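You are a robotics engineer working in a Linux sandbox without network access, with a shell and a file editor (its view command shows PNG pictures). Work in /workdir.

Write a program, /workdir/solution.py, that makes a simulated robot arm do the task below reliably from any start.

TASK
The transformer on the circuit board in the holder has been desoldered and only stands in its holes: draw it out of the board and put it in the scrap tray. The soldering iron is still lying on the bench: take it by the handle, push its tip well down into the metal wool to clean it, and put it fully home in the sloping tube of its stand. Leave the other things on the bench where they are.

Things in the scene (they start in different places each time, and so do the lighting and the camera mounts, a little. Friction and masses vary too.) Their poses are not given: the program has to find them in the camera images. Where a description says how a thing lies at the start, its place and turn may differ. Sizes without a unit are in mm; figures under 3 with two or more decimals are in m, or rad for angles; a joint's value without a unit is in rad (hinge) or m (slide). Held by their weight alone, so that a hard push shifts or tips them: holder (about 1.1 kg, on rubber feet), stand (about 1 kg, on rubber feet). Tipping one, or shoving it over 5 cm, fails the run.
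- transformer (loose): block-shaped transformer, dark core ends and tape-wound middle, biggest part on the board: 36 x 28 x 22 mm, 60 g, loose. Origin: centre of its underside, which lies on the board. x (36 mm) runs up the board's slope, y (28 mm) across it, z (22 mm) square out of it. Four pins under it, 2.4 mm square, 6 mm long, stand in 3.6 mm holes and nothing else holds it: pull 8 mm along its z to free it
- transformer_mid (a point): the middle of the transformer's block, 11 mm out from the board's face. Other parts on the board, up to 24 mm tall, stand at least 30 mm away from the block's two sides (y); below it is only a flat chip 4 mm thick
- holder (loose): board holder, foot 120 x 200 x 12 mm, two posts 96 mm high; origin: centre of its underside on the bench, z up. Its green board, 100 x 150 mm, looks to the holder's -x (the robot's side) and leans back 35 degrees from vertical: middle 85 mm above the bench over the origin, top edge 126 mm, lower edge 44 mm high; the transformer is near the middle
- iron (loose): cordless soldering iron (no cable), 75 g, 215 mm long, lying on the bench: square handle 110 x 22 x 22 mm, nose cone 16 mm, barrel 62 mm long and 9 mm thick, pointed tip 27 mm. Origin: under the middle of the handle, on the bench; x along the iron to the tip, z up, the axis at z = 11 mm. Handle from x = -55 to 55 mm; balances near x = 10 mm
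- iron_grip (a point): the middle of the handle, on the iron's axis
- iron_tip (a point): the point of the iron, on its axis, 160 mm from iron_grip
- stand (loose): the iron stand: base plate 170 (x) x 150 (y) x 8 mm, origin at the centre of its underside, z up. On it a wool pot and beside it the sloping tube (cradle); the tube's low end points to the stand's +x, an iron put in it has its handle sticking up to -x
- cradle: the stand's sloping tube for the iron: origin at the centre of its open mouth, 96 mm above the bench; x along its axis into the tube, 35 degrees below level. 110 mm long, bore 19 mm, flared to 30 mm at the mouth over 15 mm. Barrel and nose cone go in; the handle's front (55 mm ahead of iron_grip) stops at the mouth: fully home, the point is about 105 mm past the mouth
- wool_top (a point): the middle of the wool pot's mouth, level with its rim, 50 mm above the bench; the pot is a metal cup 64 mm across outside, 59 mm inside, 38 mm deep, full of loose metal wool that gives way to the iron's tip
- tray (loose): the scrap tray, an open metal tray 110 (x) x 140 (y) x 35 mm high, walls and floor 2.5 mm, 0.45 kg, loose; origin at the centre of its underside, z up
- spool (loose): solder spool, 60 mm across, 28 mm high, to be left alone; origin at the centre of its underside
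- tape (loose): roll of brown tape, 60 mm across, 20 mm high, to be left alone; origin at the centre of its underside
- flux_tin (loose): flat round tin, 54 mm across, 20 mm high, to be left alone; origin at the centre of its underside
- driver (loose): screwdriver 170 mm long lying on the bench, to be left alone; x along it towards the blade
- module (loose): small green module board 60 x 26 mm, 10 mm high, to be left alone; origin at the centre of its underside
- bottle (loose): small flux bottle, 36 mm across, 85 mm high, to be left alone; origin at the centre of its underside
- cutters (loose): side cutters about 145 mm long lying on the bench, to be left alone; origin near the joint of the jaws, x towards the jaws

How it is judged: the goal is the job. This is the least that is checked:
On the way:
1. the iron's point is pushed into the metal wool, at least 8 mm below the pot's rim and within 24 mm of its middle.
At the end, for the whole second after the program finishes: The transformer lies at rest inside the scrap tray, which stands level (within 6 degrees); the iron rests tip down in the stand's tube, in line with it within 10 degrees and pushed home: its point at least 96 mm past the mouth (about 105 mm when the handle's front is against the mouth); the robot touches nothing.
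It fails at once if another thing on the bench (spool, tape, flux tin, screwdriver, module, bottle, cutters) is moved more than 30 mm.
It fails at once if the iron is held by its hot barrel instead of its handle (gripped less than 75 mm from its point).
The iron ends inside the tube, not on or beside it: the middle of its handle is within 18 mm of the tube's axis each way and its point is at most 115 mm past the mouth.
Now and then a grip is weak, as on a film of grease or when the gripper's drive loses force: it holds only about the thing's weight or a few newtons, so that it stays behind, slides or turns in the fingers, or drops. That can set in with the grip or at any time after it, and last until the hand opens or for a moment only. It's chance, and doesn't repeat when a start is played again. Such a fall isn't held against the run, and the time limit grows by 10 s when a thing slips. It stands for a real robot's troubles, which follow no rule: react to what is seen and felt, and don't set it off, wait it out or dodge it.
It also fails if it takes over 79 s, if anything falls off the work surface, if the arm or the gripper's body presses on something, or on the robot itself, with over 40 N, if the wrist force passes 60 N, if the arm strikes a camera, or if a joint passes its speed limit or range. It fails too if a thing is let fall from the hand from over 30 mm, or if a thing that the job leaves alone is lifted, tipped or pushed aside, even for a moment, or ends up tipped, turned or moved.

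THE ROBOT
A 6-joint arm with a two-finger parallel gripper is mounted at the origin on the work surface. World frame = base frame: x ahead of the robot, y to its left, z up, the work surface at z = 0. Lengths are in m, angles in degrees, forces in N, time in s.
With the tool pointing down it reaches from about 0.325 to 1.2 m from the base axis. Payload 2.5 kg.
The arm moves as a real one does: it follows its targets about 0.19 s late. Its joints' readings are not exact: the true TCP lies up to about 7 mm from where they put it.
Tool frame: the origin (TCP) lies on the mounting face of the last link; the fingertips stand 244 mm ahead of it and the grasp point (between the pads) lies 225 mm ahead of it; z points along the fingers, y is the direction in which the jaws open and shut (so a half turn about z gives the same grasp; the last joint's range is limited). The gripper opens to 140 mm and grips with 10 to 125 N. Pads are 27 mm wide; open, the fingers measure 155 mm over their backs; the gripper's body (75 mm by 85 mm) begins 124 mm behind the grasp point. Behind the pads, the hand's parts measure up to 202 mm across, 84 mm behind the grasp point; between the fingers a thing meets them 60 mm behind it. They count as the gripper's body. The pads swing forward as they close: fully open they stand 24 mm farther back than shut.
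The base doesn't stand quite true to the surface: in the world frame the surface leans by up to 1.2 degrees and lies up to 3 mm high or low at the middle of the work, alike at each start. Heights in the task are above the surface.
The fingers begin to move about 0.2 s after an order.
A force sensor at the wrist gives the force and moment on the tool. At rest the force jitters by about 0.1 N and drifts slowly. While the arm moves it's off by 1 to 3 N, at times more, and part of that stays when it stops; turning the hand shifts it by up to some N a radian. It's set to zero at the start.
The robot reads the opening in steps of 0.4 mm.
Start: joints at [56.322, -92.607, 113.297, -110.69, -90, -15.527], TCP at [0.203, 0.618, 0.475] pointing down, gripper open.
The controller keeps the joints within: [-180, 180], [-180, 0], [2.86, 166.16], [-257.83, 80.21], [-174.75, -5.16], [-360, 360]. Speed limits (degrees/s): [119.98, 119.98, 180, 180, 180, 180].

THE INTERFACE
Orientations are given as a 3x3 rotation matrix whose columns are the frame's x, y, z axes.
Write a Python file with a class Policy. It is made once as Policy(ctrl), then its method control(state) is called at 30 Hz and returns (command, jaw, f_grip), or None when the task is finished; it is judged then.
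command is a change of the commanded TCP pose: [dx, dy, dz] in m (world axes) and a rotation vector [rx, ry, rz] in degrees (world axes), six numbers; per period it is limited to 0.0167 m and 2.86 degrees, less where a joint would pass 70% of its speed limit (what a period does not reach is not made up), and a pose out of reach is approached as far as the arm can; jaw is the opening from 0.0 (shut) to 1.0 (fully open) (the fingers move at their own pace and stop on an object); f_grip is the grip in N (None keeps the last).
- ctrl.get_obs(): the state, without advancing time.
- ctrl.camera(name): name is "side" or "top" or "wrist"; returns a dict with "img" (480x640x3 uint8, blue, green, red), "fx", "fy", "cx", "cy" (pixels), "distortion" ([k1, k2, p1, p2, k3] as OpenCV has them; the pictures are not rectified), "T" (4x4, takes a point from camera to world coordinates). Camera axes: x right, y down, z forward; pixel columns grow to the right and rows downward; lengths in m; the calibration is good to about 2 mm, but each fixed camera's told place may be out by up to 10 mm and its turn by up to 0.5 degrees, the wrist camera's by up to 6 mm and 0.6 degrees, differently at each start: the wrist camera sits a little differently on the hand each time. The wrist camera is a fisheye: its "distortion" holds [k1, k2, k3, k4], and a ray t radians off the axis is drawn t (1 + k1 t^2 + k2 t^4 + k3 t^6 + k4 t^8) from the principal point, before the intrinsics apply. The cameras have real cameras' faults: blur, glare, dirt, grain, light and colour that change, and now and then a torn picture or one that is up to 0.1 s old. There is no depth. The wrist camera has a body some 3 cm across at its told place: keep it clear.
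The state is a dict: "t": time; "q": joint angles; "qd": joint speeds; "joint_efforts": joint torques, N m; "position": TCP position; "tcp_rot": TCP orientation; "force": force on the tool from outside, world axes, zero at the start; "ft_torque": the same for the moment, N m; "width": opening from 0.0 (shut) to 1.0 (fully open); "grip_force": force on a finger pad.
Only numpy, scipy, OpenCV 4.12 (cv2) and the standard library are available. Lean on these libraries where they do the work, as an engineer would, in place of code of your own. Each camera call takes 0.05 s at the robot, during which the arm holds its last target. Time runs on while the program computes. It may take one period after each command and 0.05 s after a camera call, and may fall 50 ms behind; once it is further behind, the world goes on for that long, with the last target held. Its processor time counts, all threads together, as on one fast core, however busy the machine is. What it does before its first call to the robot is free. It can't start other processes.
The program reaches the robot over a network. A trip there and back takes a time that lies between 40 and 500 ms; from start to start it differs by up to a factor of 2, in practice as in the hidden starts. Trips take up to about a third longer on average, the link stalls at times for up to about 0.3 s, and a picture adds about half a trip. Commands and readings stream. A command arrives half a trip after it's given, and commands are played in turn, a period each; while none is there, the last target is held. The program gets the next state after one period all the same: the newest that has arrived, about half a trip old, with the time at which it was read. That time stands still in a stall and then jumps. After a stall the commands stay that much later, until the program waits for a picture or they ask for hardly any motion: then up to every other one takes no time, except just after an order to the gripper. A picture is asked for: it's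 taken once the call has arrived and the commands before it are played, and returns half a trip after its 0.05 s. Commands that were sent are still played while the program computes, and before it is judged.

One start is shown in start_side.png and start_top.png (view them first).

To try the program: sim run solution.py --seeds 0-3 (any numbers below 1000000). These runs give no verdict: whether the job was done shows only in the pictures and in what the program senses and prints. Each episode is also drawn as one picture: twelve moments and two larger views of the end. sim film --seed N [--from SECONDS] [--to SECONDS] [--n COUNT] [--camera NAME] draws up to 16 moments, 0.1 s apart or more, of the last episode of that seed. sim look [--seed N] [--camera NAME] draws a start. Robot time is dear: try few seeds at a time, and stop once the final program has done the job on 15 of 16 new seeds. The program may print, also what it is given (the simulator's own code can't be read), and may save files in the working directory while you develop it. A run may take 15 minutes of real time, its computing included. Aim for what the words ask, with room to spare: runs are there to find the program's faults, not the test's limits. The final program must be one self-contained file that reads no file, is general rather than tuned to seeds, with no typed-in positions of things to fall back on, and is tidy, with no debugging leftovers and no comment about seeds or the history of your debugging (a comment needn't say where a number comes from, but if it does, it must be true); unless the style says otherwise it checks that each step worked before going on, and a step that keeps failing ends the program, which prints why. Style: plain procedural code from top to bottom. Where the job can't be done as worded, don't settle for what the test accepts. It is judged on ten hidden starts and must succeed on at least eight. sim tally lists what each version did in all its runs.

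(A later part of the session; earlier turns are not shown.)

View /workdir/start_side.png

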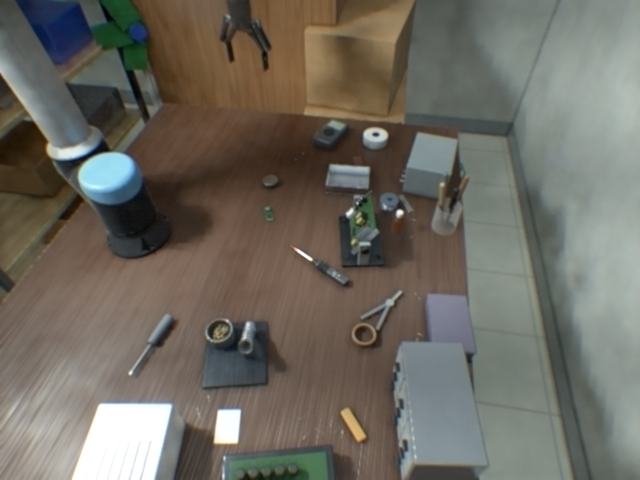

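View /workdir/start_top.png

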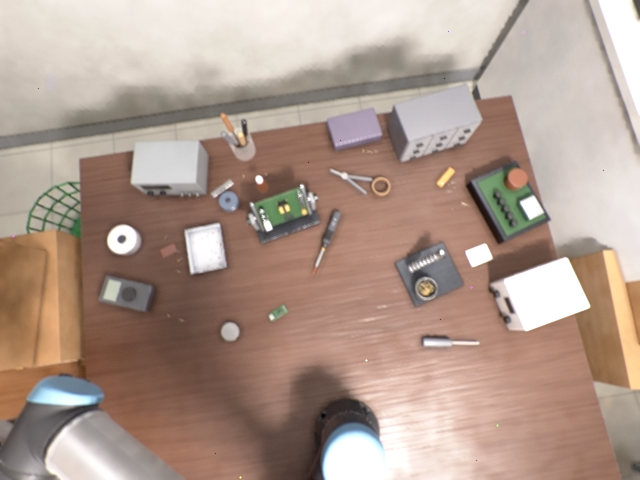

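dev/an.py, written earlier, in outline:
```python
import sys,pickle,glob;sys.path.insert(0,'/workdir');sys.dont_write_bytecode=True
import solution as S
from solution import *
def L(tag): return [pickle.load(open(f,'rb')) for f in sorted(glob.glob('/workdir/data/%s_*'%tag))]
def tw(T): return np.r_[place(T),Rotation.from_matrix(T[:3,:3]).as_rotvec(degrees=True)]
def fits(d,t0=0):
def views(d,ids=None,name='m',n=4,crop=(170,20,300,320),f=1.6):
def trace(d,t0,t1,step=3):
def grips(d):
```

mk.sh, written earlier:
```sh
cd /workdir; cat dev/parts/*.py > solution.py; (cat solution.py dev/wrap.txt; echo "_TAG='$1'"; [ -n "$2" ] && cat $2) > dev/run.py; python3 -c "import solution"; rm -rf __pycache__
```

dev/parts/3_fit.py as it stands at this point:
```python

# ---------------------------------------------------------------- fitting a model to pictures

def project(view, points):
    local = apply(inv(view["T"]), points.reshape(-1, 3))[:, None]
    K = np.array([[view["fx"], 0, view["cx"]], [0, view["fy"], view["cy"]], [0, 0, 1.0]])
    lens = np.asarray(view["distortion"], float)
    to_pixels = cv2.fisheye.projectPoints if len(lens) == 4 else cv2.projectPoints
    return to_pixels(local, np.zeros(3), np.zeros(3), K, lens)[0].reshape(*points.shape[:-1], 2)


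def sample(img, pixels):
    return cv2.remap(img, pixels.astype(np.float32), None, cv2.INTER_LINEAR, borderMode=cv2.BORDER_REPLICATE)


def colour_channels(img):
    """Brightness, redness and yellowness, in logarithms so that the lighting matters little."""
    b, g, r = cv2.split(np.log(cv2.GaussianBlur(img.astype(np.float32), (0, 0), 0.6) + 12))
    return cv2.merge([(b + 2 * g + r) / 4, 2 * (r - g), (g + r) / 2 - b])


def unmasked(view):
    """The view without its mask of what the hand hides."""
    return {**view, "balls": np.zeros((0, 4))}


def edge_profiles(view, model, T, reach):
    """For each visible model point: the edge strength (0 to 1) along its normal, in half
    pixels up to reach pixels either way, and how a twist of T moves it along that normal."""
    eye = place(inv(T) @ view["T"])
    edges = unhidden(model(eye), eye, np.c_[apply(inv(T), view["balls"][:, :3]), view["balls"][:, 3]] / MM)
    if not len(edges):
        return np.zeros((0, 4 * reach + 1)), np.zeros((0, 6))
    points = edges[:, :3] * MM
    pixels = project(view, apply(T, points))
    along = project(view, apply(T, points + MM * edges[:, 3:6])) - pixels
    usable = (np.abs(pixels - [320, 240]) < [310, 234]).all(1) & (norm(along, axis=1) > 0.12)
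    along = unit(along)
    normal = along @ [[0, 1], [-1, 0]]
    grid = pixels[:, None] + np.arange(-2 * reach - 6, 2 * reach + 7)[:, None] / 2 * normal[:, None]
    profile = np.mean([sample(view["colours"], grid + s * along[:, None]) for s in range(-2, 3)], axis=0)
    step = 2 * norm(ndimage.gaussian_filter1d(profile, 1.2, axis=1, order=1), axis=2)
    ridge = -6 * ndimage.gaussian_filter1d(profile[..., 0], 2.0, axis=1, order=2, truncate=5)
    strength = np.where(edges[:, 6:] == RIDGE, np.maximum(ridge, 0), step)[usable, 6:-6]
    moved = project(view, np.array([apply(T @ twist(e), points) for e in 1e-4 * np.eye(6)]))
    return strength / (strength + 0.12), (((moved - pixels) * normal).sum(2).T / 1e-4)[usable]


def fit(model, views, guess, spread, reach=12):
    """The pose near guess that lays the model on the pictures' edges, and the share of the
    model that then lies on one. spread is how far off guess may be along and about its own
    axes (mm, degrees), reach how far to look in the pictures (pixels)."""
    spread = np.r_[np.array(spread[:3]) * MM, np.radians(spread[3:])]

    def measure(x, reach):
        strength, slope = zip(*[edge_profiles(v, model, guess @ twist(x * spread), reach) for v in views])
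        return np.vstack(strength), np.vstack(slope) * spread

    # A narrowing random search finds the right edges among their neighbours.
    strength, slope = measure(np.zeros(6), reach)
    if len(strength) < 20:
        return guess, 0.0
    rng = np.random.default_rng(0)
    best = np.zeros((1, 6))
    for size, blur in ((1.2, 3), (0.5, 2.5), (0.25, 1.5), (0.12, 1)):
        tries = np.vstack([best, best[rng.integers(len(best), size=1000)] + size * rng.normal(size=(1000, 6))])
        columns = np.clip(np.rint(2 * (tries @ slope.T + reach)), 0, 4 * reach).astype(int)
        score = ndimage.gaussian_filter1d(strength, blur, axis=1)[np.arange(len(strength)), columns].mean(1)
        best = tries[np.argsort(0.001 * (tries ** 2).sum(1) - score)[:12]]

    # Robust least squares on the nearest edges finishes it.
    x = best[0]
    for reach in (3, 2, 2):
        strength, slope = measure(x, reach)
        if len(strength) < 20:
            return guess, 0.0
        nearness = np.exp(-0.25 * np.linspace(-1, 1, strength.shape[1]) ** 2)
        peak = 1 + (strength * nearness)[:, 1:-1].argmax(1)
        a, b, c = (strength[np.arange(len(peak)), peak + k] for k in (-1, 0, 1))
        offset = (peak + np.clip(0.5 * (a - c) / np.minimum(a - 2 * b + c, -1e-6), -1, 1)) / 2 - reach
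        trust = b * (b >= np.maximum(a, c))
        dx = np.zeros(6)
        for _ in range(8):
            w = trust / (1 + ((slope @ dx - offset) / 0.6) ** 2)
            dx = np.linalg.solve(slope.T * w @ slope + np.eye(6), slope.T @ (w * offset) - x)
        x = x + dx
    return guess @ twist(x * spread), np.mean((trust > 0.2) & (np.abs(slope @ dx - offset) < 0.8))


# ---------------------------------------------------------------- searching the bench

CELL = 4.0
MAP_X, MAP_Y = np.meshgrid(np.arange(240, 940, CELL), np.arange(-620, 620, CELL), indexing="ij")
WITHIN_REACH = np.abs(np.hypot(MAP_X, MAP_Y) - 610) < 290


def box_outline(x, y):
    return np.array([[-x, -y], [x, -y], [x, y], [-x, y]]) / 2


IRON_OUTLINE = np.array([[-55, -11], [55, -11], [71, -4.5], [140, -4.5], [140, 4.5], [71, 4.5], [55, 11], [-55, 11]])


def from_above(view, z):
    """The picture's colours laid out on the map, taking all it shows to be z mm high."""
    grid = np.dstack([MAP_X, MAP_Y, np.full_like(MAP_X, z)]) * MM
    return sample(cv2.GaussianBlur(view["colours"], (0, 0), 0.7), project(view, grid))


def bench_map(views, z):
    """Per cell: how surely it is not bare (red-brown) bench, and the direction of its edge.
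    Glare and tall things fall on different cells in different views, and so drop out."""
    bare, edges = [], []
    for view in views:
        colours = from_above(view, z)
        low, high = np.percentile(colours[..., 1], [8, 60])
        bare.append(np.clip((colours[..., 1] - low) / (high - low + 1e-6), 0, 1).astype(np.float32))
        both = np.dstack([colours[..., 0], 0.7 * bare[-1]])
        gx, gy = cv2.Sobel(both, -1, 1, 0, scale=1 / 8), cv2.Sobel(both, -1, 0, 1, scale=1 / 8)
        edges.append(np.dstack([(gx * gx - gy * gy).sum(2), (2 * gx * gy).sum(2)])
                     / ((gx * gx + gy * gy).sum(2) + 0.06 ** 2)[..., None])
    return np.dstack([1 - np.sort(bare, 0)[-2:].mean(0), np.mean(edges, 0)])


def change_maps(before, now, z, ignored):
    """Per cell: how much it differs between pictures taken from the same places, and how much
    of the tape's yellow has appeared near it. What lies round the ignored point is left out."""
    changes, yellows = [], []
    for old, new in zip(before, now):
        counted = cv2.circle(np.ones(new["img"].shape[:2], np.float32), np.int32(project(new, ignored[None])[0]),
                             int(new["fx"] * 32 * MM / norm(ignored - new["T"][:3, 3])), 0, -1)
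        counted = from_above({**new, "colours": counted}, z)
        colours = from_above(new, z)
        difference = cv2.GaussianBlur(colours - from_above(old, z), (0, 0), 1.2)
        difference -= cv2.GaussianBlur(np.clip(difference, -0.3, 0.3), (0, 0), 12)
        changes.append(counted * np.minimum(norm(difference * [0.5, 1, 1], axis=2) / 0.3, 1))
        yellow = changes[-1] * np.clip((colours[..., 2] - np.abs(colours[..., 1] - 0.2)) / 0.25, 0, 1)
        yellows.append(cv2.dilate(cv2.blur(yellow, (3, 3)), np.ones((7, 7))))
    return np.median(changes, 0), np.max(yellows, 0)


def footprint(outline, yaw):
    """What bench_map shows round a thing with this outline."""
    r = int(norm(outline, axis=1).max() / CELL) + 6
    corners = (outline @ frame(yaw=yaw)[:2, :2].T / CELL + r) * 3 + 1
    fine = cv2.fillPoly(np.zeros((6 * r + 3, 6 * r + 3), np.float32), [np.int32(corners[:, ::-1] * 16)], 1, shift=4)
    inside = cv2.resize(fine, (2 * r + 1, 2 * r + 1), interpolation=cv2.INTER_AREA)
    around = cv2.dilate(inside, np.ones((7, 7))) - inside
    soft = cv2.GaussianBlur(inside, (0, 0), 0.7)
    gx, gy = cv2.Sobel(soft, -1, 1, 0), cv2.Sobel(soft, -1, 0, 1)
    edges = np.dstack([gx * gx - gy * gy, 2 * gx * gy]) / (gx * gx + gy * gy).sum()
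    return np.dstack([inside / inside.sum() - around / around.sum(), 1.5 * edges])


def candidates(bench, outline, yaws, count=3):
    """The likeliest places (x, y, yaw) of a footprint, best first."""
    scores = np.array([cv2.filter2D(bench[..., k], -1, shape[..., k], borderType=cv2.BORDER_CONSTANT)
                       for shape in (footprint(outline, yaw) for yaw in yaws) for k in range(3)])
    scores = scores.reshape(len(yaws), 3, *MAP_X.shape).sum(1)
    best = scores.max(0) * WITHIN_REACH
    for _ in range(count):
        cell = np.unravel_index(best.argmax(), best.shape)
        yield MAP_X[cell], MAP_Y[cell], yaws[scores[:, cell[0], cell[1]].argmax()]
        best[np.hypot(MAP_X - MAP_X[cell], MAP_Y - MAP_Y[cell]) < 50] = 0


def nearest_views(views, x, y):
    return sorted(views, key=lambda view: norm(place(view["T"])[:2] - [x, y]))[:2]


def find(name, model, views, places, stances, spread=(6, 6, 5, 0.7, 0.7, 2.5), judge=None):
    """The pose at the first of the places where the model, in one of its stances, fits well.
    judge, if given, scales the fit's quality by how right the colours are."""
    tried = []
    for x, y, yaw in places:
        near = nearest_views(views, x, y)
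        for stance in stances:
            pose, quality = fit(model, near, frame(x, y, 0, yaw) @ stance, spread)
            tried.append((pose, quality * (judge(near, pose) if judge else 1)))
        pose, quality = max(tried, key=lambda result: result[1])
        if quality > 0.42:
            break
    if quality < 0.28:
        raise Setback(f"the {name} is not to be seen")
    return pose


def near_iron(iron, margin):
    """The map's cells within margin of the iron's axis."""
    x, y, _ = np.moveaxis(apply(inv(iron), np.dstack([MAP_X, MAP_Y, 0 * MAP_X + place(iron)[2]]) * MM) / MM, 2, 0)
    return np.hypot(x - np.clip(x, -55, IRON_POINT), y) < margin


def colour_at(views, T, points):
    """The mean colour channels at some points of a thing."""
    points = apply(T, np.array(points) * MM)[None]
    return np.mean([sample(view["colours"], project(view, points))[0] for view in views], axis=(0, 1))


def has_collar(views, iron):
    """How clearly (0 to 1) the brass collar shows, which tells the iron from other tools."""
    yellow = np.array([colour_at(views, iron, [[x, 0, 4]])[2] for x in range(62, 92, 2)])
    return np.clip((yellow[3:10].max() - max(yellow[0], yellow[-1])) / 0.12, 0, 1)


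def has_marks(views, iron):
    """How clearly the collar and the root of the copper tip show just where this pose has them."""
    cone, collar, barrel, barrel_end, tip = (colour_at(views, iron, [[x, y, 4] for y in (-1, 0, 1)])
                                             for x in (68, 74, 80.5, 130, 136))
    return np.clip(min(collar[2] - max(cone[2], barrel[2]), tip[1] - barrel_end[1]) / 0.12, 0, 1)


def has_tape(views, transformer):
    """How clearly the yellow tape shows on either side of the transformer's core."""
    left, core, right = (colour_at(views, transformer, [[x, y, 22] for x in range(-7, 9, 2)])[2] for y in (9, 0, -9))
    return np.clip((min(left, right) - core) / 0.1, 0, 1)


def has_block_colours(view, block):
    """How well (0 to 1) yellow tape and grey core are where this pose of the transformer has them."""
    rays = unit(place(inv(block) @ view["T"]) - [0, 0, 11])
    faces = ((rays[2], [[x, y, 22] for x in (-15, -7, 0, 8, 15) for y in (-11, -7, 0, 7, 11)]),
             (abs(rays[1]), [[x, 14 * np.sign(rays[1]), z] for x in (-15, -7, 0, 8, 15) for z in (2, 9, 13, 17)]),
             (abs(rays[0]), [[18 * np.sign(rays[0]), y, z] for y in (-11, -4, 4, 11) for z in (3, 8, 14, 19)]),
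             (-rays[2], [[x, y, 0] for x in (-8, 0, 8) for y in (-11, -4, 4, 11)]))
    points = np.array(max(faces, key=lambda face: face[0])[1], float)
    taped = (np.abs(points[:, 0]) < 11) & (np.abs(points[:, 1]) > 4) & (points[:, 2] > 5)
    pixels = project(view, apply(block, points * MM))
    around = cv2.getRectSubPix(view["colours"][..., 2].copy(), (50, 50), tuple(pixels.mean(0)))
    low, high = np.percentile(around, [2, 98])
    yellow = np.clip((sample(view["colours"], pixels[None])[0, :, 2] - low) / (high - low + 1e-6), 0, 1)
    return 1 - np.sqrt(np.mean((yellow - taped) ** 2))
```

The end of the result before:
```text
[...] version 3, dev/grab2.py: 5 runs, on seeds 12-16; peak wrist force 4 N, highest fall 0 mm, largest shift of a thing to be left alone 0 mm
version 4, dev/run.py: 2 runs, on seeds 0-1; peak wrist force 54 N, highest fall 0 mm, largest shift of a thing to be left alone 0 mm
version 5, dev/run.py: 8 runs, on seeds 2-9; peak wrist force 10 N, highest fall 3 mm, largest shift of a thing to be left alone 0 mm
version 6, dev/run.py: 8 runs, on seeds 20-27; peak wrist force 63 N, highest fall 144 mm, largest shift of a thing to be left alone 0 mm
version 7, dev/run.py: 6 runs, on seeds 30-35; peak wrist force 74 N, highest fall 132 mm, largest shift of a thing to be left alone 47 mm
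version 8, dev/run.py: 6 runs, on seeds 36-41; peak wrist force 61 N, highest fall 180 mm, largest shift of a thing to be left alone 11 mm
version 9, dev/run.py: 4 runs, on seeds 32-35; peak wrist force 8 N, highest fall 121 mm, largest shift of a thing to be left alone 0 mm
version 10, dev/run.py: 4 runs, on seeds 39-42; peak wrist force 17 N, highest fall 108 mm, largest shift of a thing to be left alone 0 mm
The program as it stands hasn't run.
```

```bash
cd /workdir/dev; cat t.py; cat > t2.py <<'E'
from an import *
for tag in 'dhi':
  for k,d in enumerate(L(tag)):
    V={v['id']:dict(v,colours=colour_channels(v['img'])) for v in d['views']}
    groups={}
    for f in d['fits']:
        if f['by']=='locate_block': groups.setdefault(f['ids'][0],[]).append(f)
    for i,g in groups.items():
        v=V[i]
        b=max(g,key=lambda f:f['q']*has_block_colours(v,f['T'])); b2=max(g,key=lambda f:f['q'])
        px=project(v,(b['T']@BLOCK_MIDDLE)[:3,3][None])[0]
        ar=cv2.getRectSubPix(v['colours'][...,2].copy(),(50,50),tuple(px))
        print(tag,k,i,len(g),'q %.2f col %.2f | maxq %.2f'%(b['q'],has_block_colours(v,b['T']),b2['q']),'range %.2f %.2f'%tuple(np.percentile(ar,[2,98])),place(inv(d['rig']['tray'])@b['T']@BLOCK_MIDDLE))
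E
python3 t2.py
```

```text
from an import *
def drive(g):
    try:
        while 1: next(g)
    except StopIteration as e: return e.value
def ret(x):
    return x;yield
ims=[]
for d in L('e')+L('f'):
    for v in d['views'][:9]: v['colours']=colour_channels(v['img'])
    rig=SimpleNamespace(**d['rig']);rig.first_views=d['views'][:3];rig.first_iron=[f for f in d['fits'] if f['model']=='iron_model'][0]['T']
    S.survey_pictures=lambda r:ret(d['views'][5:8])
    views,occ,new=drive(S.survey_again(rig))
    ims.append(cv2.resize(np.uint8(np.clip(new*170,0,255))[::-1,::-1],None,fx=1.2,fy=1.2))
    c=np.unravel_index(new.argmax(),new.shape);pt=np.array([MAP_X[c],MAP_Y[c]]);m=new.max();new[np.hypot(MAP_X-pt[0],MAP_Y-pt[1])<40]=0
    print(pt,d.get('spot'),round(m,2),round(new.max(),2),place(inv(rig.holder)@frame(*pt)))
ims+=[ims[0]*0]
cv2.imwrite('../pics/m.png',np.vstack([np.hstack(ims[i:i+5]) for i in(0,5,10)]))
h 0 8 18 q 0.79 col 0.93 | maxq 0.79 range 0.07 0.32 [386.6  -6.6  14.2]
h 0 10 54 q 0.52 col 0.43 | maxq 0.90 range 0.01 0.11 [-3.  -1.7 19.3]
h 0 11 54 q 0.55 col 0.42 | maxq 0.85 range 0.01 0.11 [-2.9 -4.3 16.8]
h 0 15 54 q 0.53 col 0.50 | maxq 0.53 range 0.02 0.35 [-279.4  166.    12.3]
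h 0 16 54 q 0.49 col 0.45 | maxq 0.49 range 0.02 0.35 [-273.2  171.1   12.5]
h 0 20 54 q 0.54 col 0.43 | maxq 0.78 range 0.00 0.12 [-2.2 -4.4 17.2]
h 0 21 54 q 0.53 col 0.44 | maxq 0.75 range 0.00 0.12 [-2.2 -4.5 17.3]
h 1 8 54 q 0.65 col 0.92 | maxq 0.65 range -0.00 0.30 [-317.7  103.2   22. ]
h 1 10 54 q 0.60 col 0.60 | maxq 0.86 range -0.05 0.02 [ 5.  -1.5 18. ]
h 2 8 54 q 0.71 col 0.63 | maxq 0.74 range -0.00 0.31 [ 28.9 191.1  12.2]
h 2 10 54 q 0.59 col 0.88 | maxq 0.66 range -0.04 0.26 [ 2.6  0.3 19.9]
h 3 8 5 q 0.80 col 0.93 | maxq 0.80 range 0.05 0.55 [272.5 277.   21.7]
h 3 10 1 q 0.82 col 0.94 | maxq 0.82 range -0.01 0.53 [ 2.   2.4 20.3]
i 0 6 54 q 0.68 col 0.87 | maxq 0.71 range -0.05 0.41 [-5.   2.7 19.5]
i 1 6 9 q 0.70 col 0.91 | maxq 0.70 range -0.09 0.43 [ 3.4 -3.5 18.4]
i 2 6 1 q 0.75 col 0.91 | maxq 0.75 range -0.08 0.48 [ 5.8 -1.7 18.1]
i 3 6 1 q 0.69 col 0.94 | maxq 0.69 range -0.06 0.36 [ 6.  -1.3 19.4]
```

```bash
cd /workdir/dev; sed -i 's|(high - low + 1e-6), 0, 1)\n    return 1|XX|' parts/3_fit.py; python3 - <<'E'
p='parts/3_fit.py';s=open(p).read()
s=s.replace("pixels[None])[0, :, 2] - low) / (high - low + 1e-6), 0, 1)","pixels[None])[0, :, 2] - low) / max(high - low, 0.3), 0, 1)")
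open(p,'w').write(s)
E
sh mk.sh j; python3 t2.py
python3 - <<'E'
from an import *
d=L('h')[0]
views(d,[10,15,16,20],'m',4,(170,60,300,320),1.5) if 0 else views(dict(d,fits=[]),[10,15,16,20],'m',4,(170,60,300,320),1.5)
E
```

View /workdir/pics/m.png

```text
h 0 8 18 q 0.79 col 0.94 | maxq 0.79 range 0.07 0.32 [386.6  -6.6  14.2]
h 0 10 54 q 0.90 col 0.71 | maxq 0.90 range 0.01 0.11 [-1.6 -1.4 13.8]
h 0 11 54 q 0.85 col 0.70 | maxq 0.85 range 0.01 0.11 [-1.6 -1.5 13.9]
h 0 15 54 q 0.53 col 0.50 | maxq 0.53 range 0.02 0.35 [-279.4  166.    12.3]
h 0 16 54 q 0.49 col 0.45 | maxq 0.49 range 0.02 0.35 [-273.2  171.1   12.5]
h 0 20 54 q 0.78 col 0.63 | maxq 0.78 range 0.00 0.12 [-2.5 -1.4 14.1]
h 0 21 54 q 0.75 col 0.63 | maxq 0.75 range 0.00 0.12 [-2.3 -1.5 14.1]
h 1 8 54 q 0.65 col 0.92 | maxq 0.65 range -0.00 0.30 [-317.7  103.2   22. ]
h 1 10 54 q 0.86 col 0.85 | maxq 0.86 range -0.05 0.01 [ 2.2  2.5 21.6]
h 2 8 54 q 0.71 col 0.63 | maxq 0.74 range -0.00 0.31 [ 28.9 191.1  12.2]
h 2 10 54 q 0.59 col 0.88 | maxq 0.66 range -0.04 0.26 [ 2.6  0.3 19.9]
h 3 8 5 q 0.80 col 0.93 | maxq 0.80 range 0.05 0.55 [272.5 277.   21.7]
h 3 10 1 q 0.82 col 0.94 | maxq 0.82 range -0.01 0.53 [ 2.   2.4 20.3]
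i 0 6 54 q 0.68 col 0.87 | maxq 0.71 range -0.05 0.41 [-5.   2.7 19.5]
i 1 6 9 q 0.70 col 0.91 | maxq 0.70 range -0.09 0.43 [ 3.4 -3.5 18.4]
i 2 6 1 q 0.75 col 0.91 | maxq 0.75 range -0.08 0.48 [ 5.8 -1.7 18.1]
i 3 6 1 q 0.69 col 0.94 | maxq 0.69 range -0.06 0.36 [ 6.  -1.3 19.4]
```

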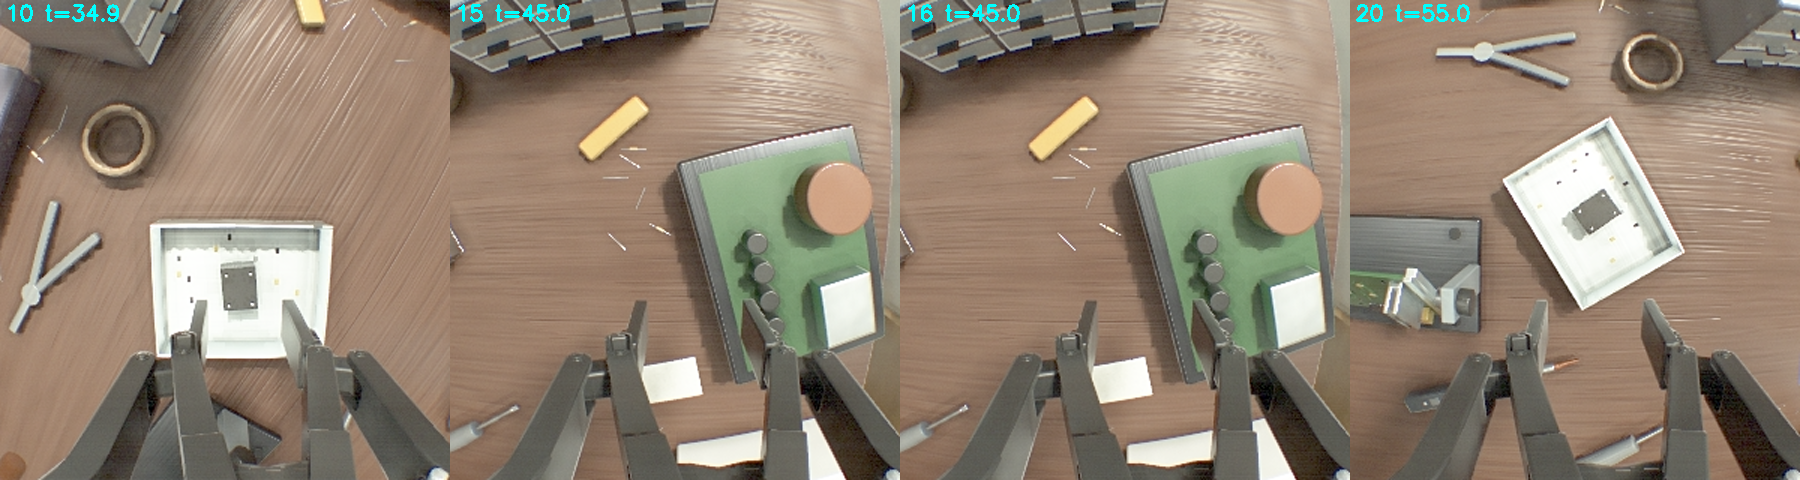

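```bash
cd /workdir/dev; cat > t3.py <<'E'
from an import *
def drive(g):
    try:
        while 1: next(g)
    except StopIteration as e: return e.value
def ret(x):
    return x;yield
def best(rig,view,point,yaw):
    t=[]
    for st in BLOCK_STANCES:
        g=frame(*point[:2],floor_height(rig,point),yaw)@st
        p,q=fit(block_model,[view],g,5*upright(st));t.append((q*has_block_colours(view,p),q))
    return max(t)
for d in L('h')+L('i'):
    for v in d['views']: v['colours']=colour_channels(v['img'])
    rig=SimpleNamespace(**d['rig'])
    i=[f['ids'][0] for f in d['fits'] if f['by']=='locate_block' and norm(place(f['guess'])[:2]-place(rig.tray)[:2])<30][0]
    print([ '%.2f/%.2f'%best(rig,d['views'][i],place(rig.tray@frame(x,y)),heading(rig.tray)) for x,y in((0,45),(0,-45),(35,35),(-35,-35),(100,0),(0,110))])
d=L('h')[0]
for v in d['views']: v['colours']=colour_channels(v['img'])
rig=SimpleNamespace(**d['rig']);rig.first_views=d['views'][:3]
ims=[]
for a in(5,12,17):
    S.survey_pictures=lambda r:ret(d['views'][a:a+3])
    views,occ,new=drive(S.survey_again(rig));ims.append(cv2.resize(np.uint8(np.clip(new*170,0,255))[::-1,::-1],None,fx=1.8,fy=1.8))
    c=np.unravel_index(new.argmax(),new.shape);print(MAP_X[c],MAP_Y[c],new.max(),new[np.hypot(MAP_X-place(rig.tray)[0],MAP_Y-place(rig.tray)[1])<40].max())
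cv2.imwrite('../pics/m.png',np.hstack(ims))
E
python3 t3.py
```

View /workdir/pics/m.png

```text
['0.36/0.39', '0.42/0.46', '0.38/0.50', '0.31/0.39', '0.16/0.39', '0.06/0.20']
['0.35/0.39', '0.50/0.53', '0.33/0.43', '0.39/0.45', '0.25/0.55', '0.00/0.00']
['0.42/0.52', '0.26/0.32', '0.44/0.53', '0.21/0.28', '0.46/0.64', '0.19/0.42']
['0.38/0.41', '0.27/0.33', '0.43/0.48', '0.37/0.48', '0.20/0.22', '0.14/0.27']
['0.25/0.29', '0.26/0.29', '0.20/0.23', '0.29/0.34', '0.07/0.19', '0.04/0.15']
['0.36/0.41', '0.31/0.35', '0.37/0.41', '0.28/0.31', '0.28/0.30', '0.11/0.13']
['0.27/0.30', '0.21/0.24', '0.36/0.39', '0.25/0.28', '0.41/0.51', '0.10/0.12']
['0.32/0.34', '0.31/0.37', '0.46/0.55', '0.25/0.28', '0.27/0.31', '0.13/0.31']
444.0 148.0 1.3847221960122613 0.005137466974936765
632.0 -516.0 0.48098175001881877 0.3658850077220689
628.0 -180.0 0.37780427354201274 0.37780427354201274
```

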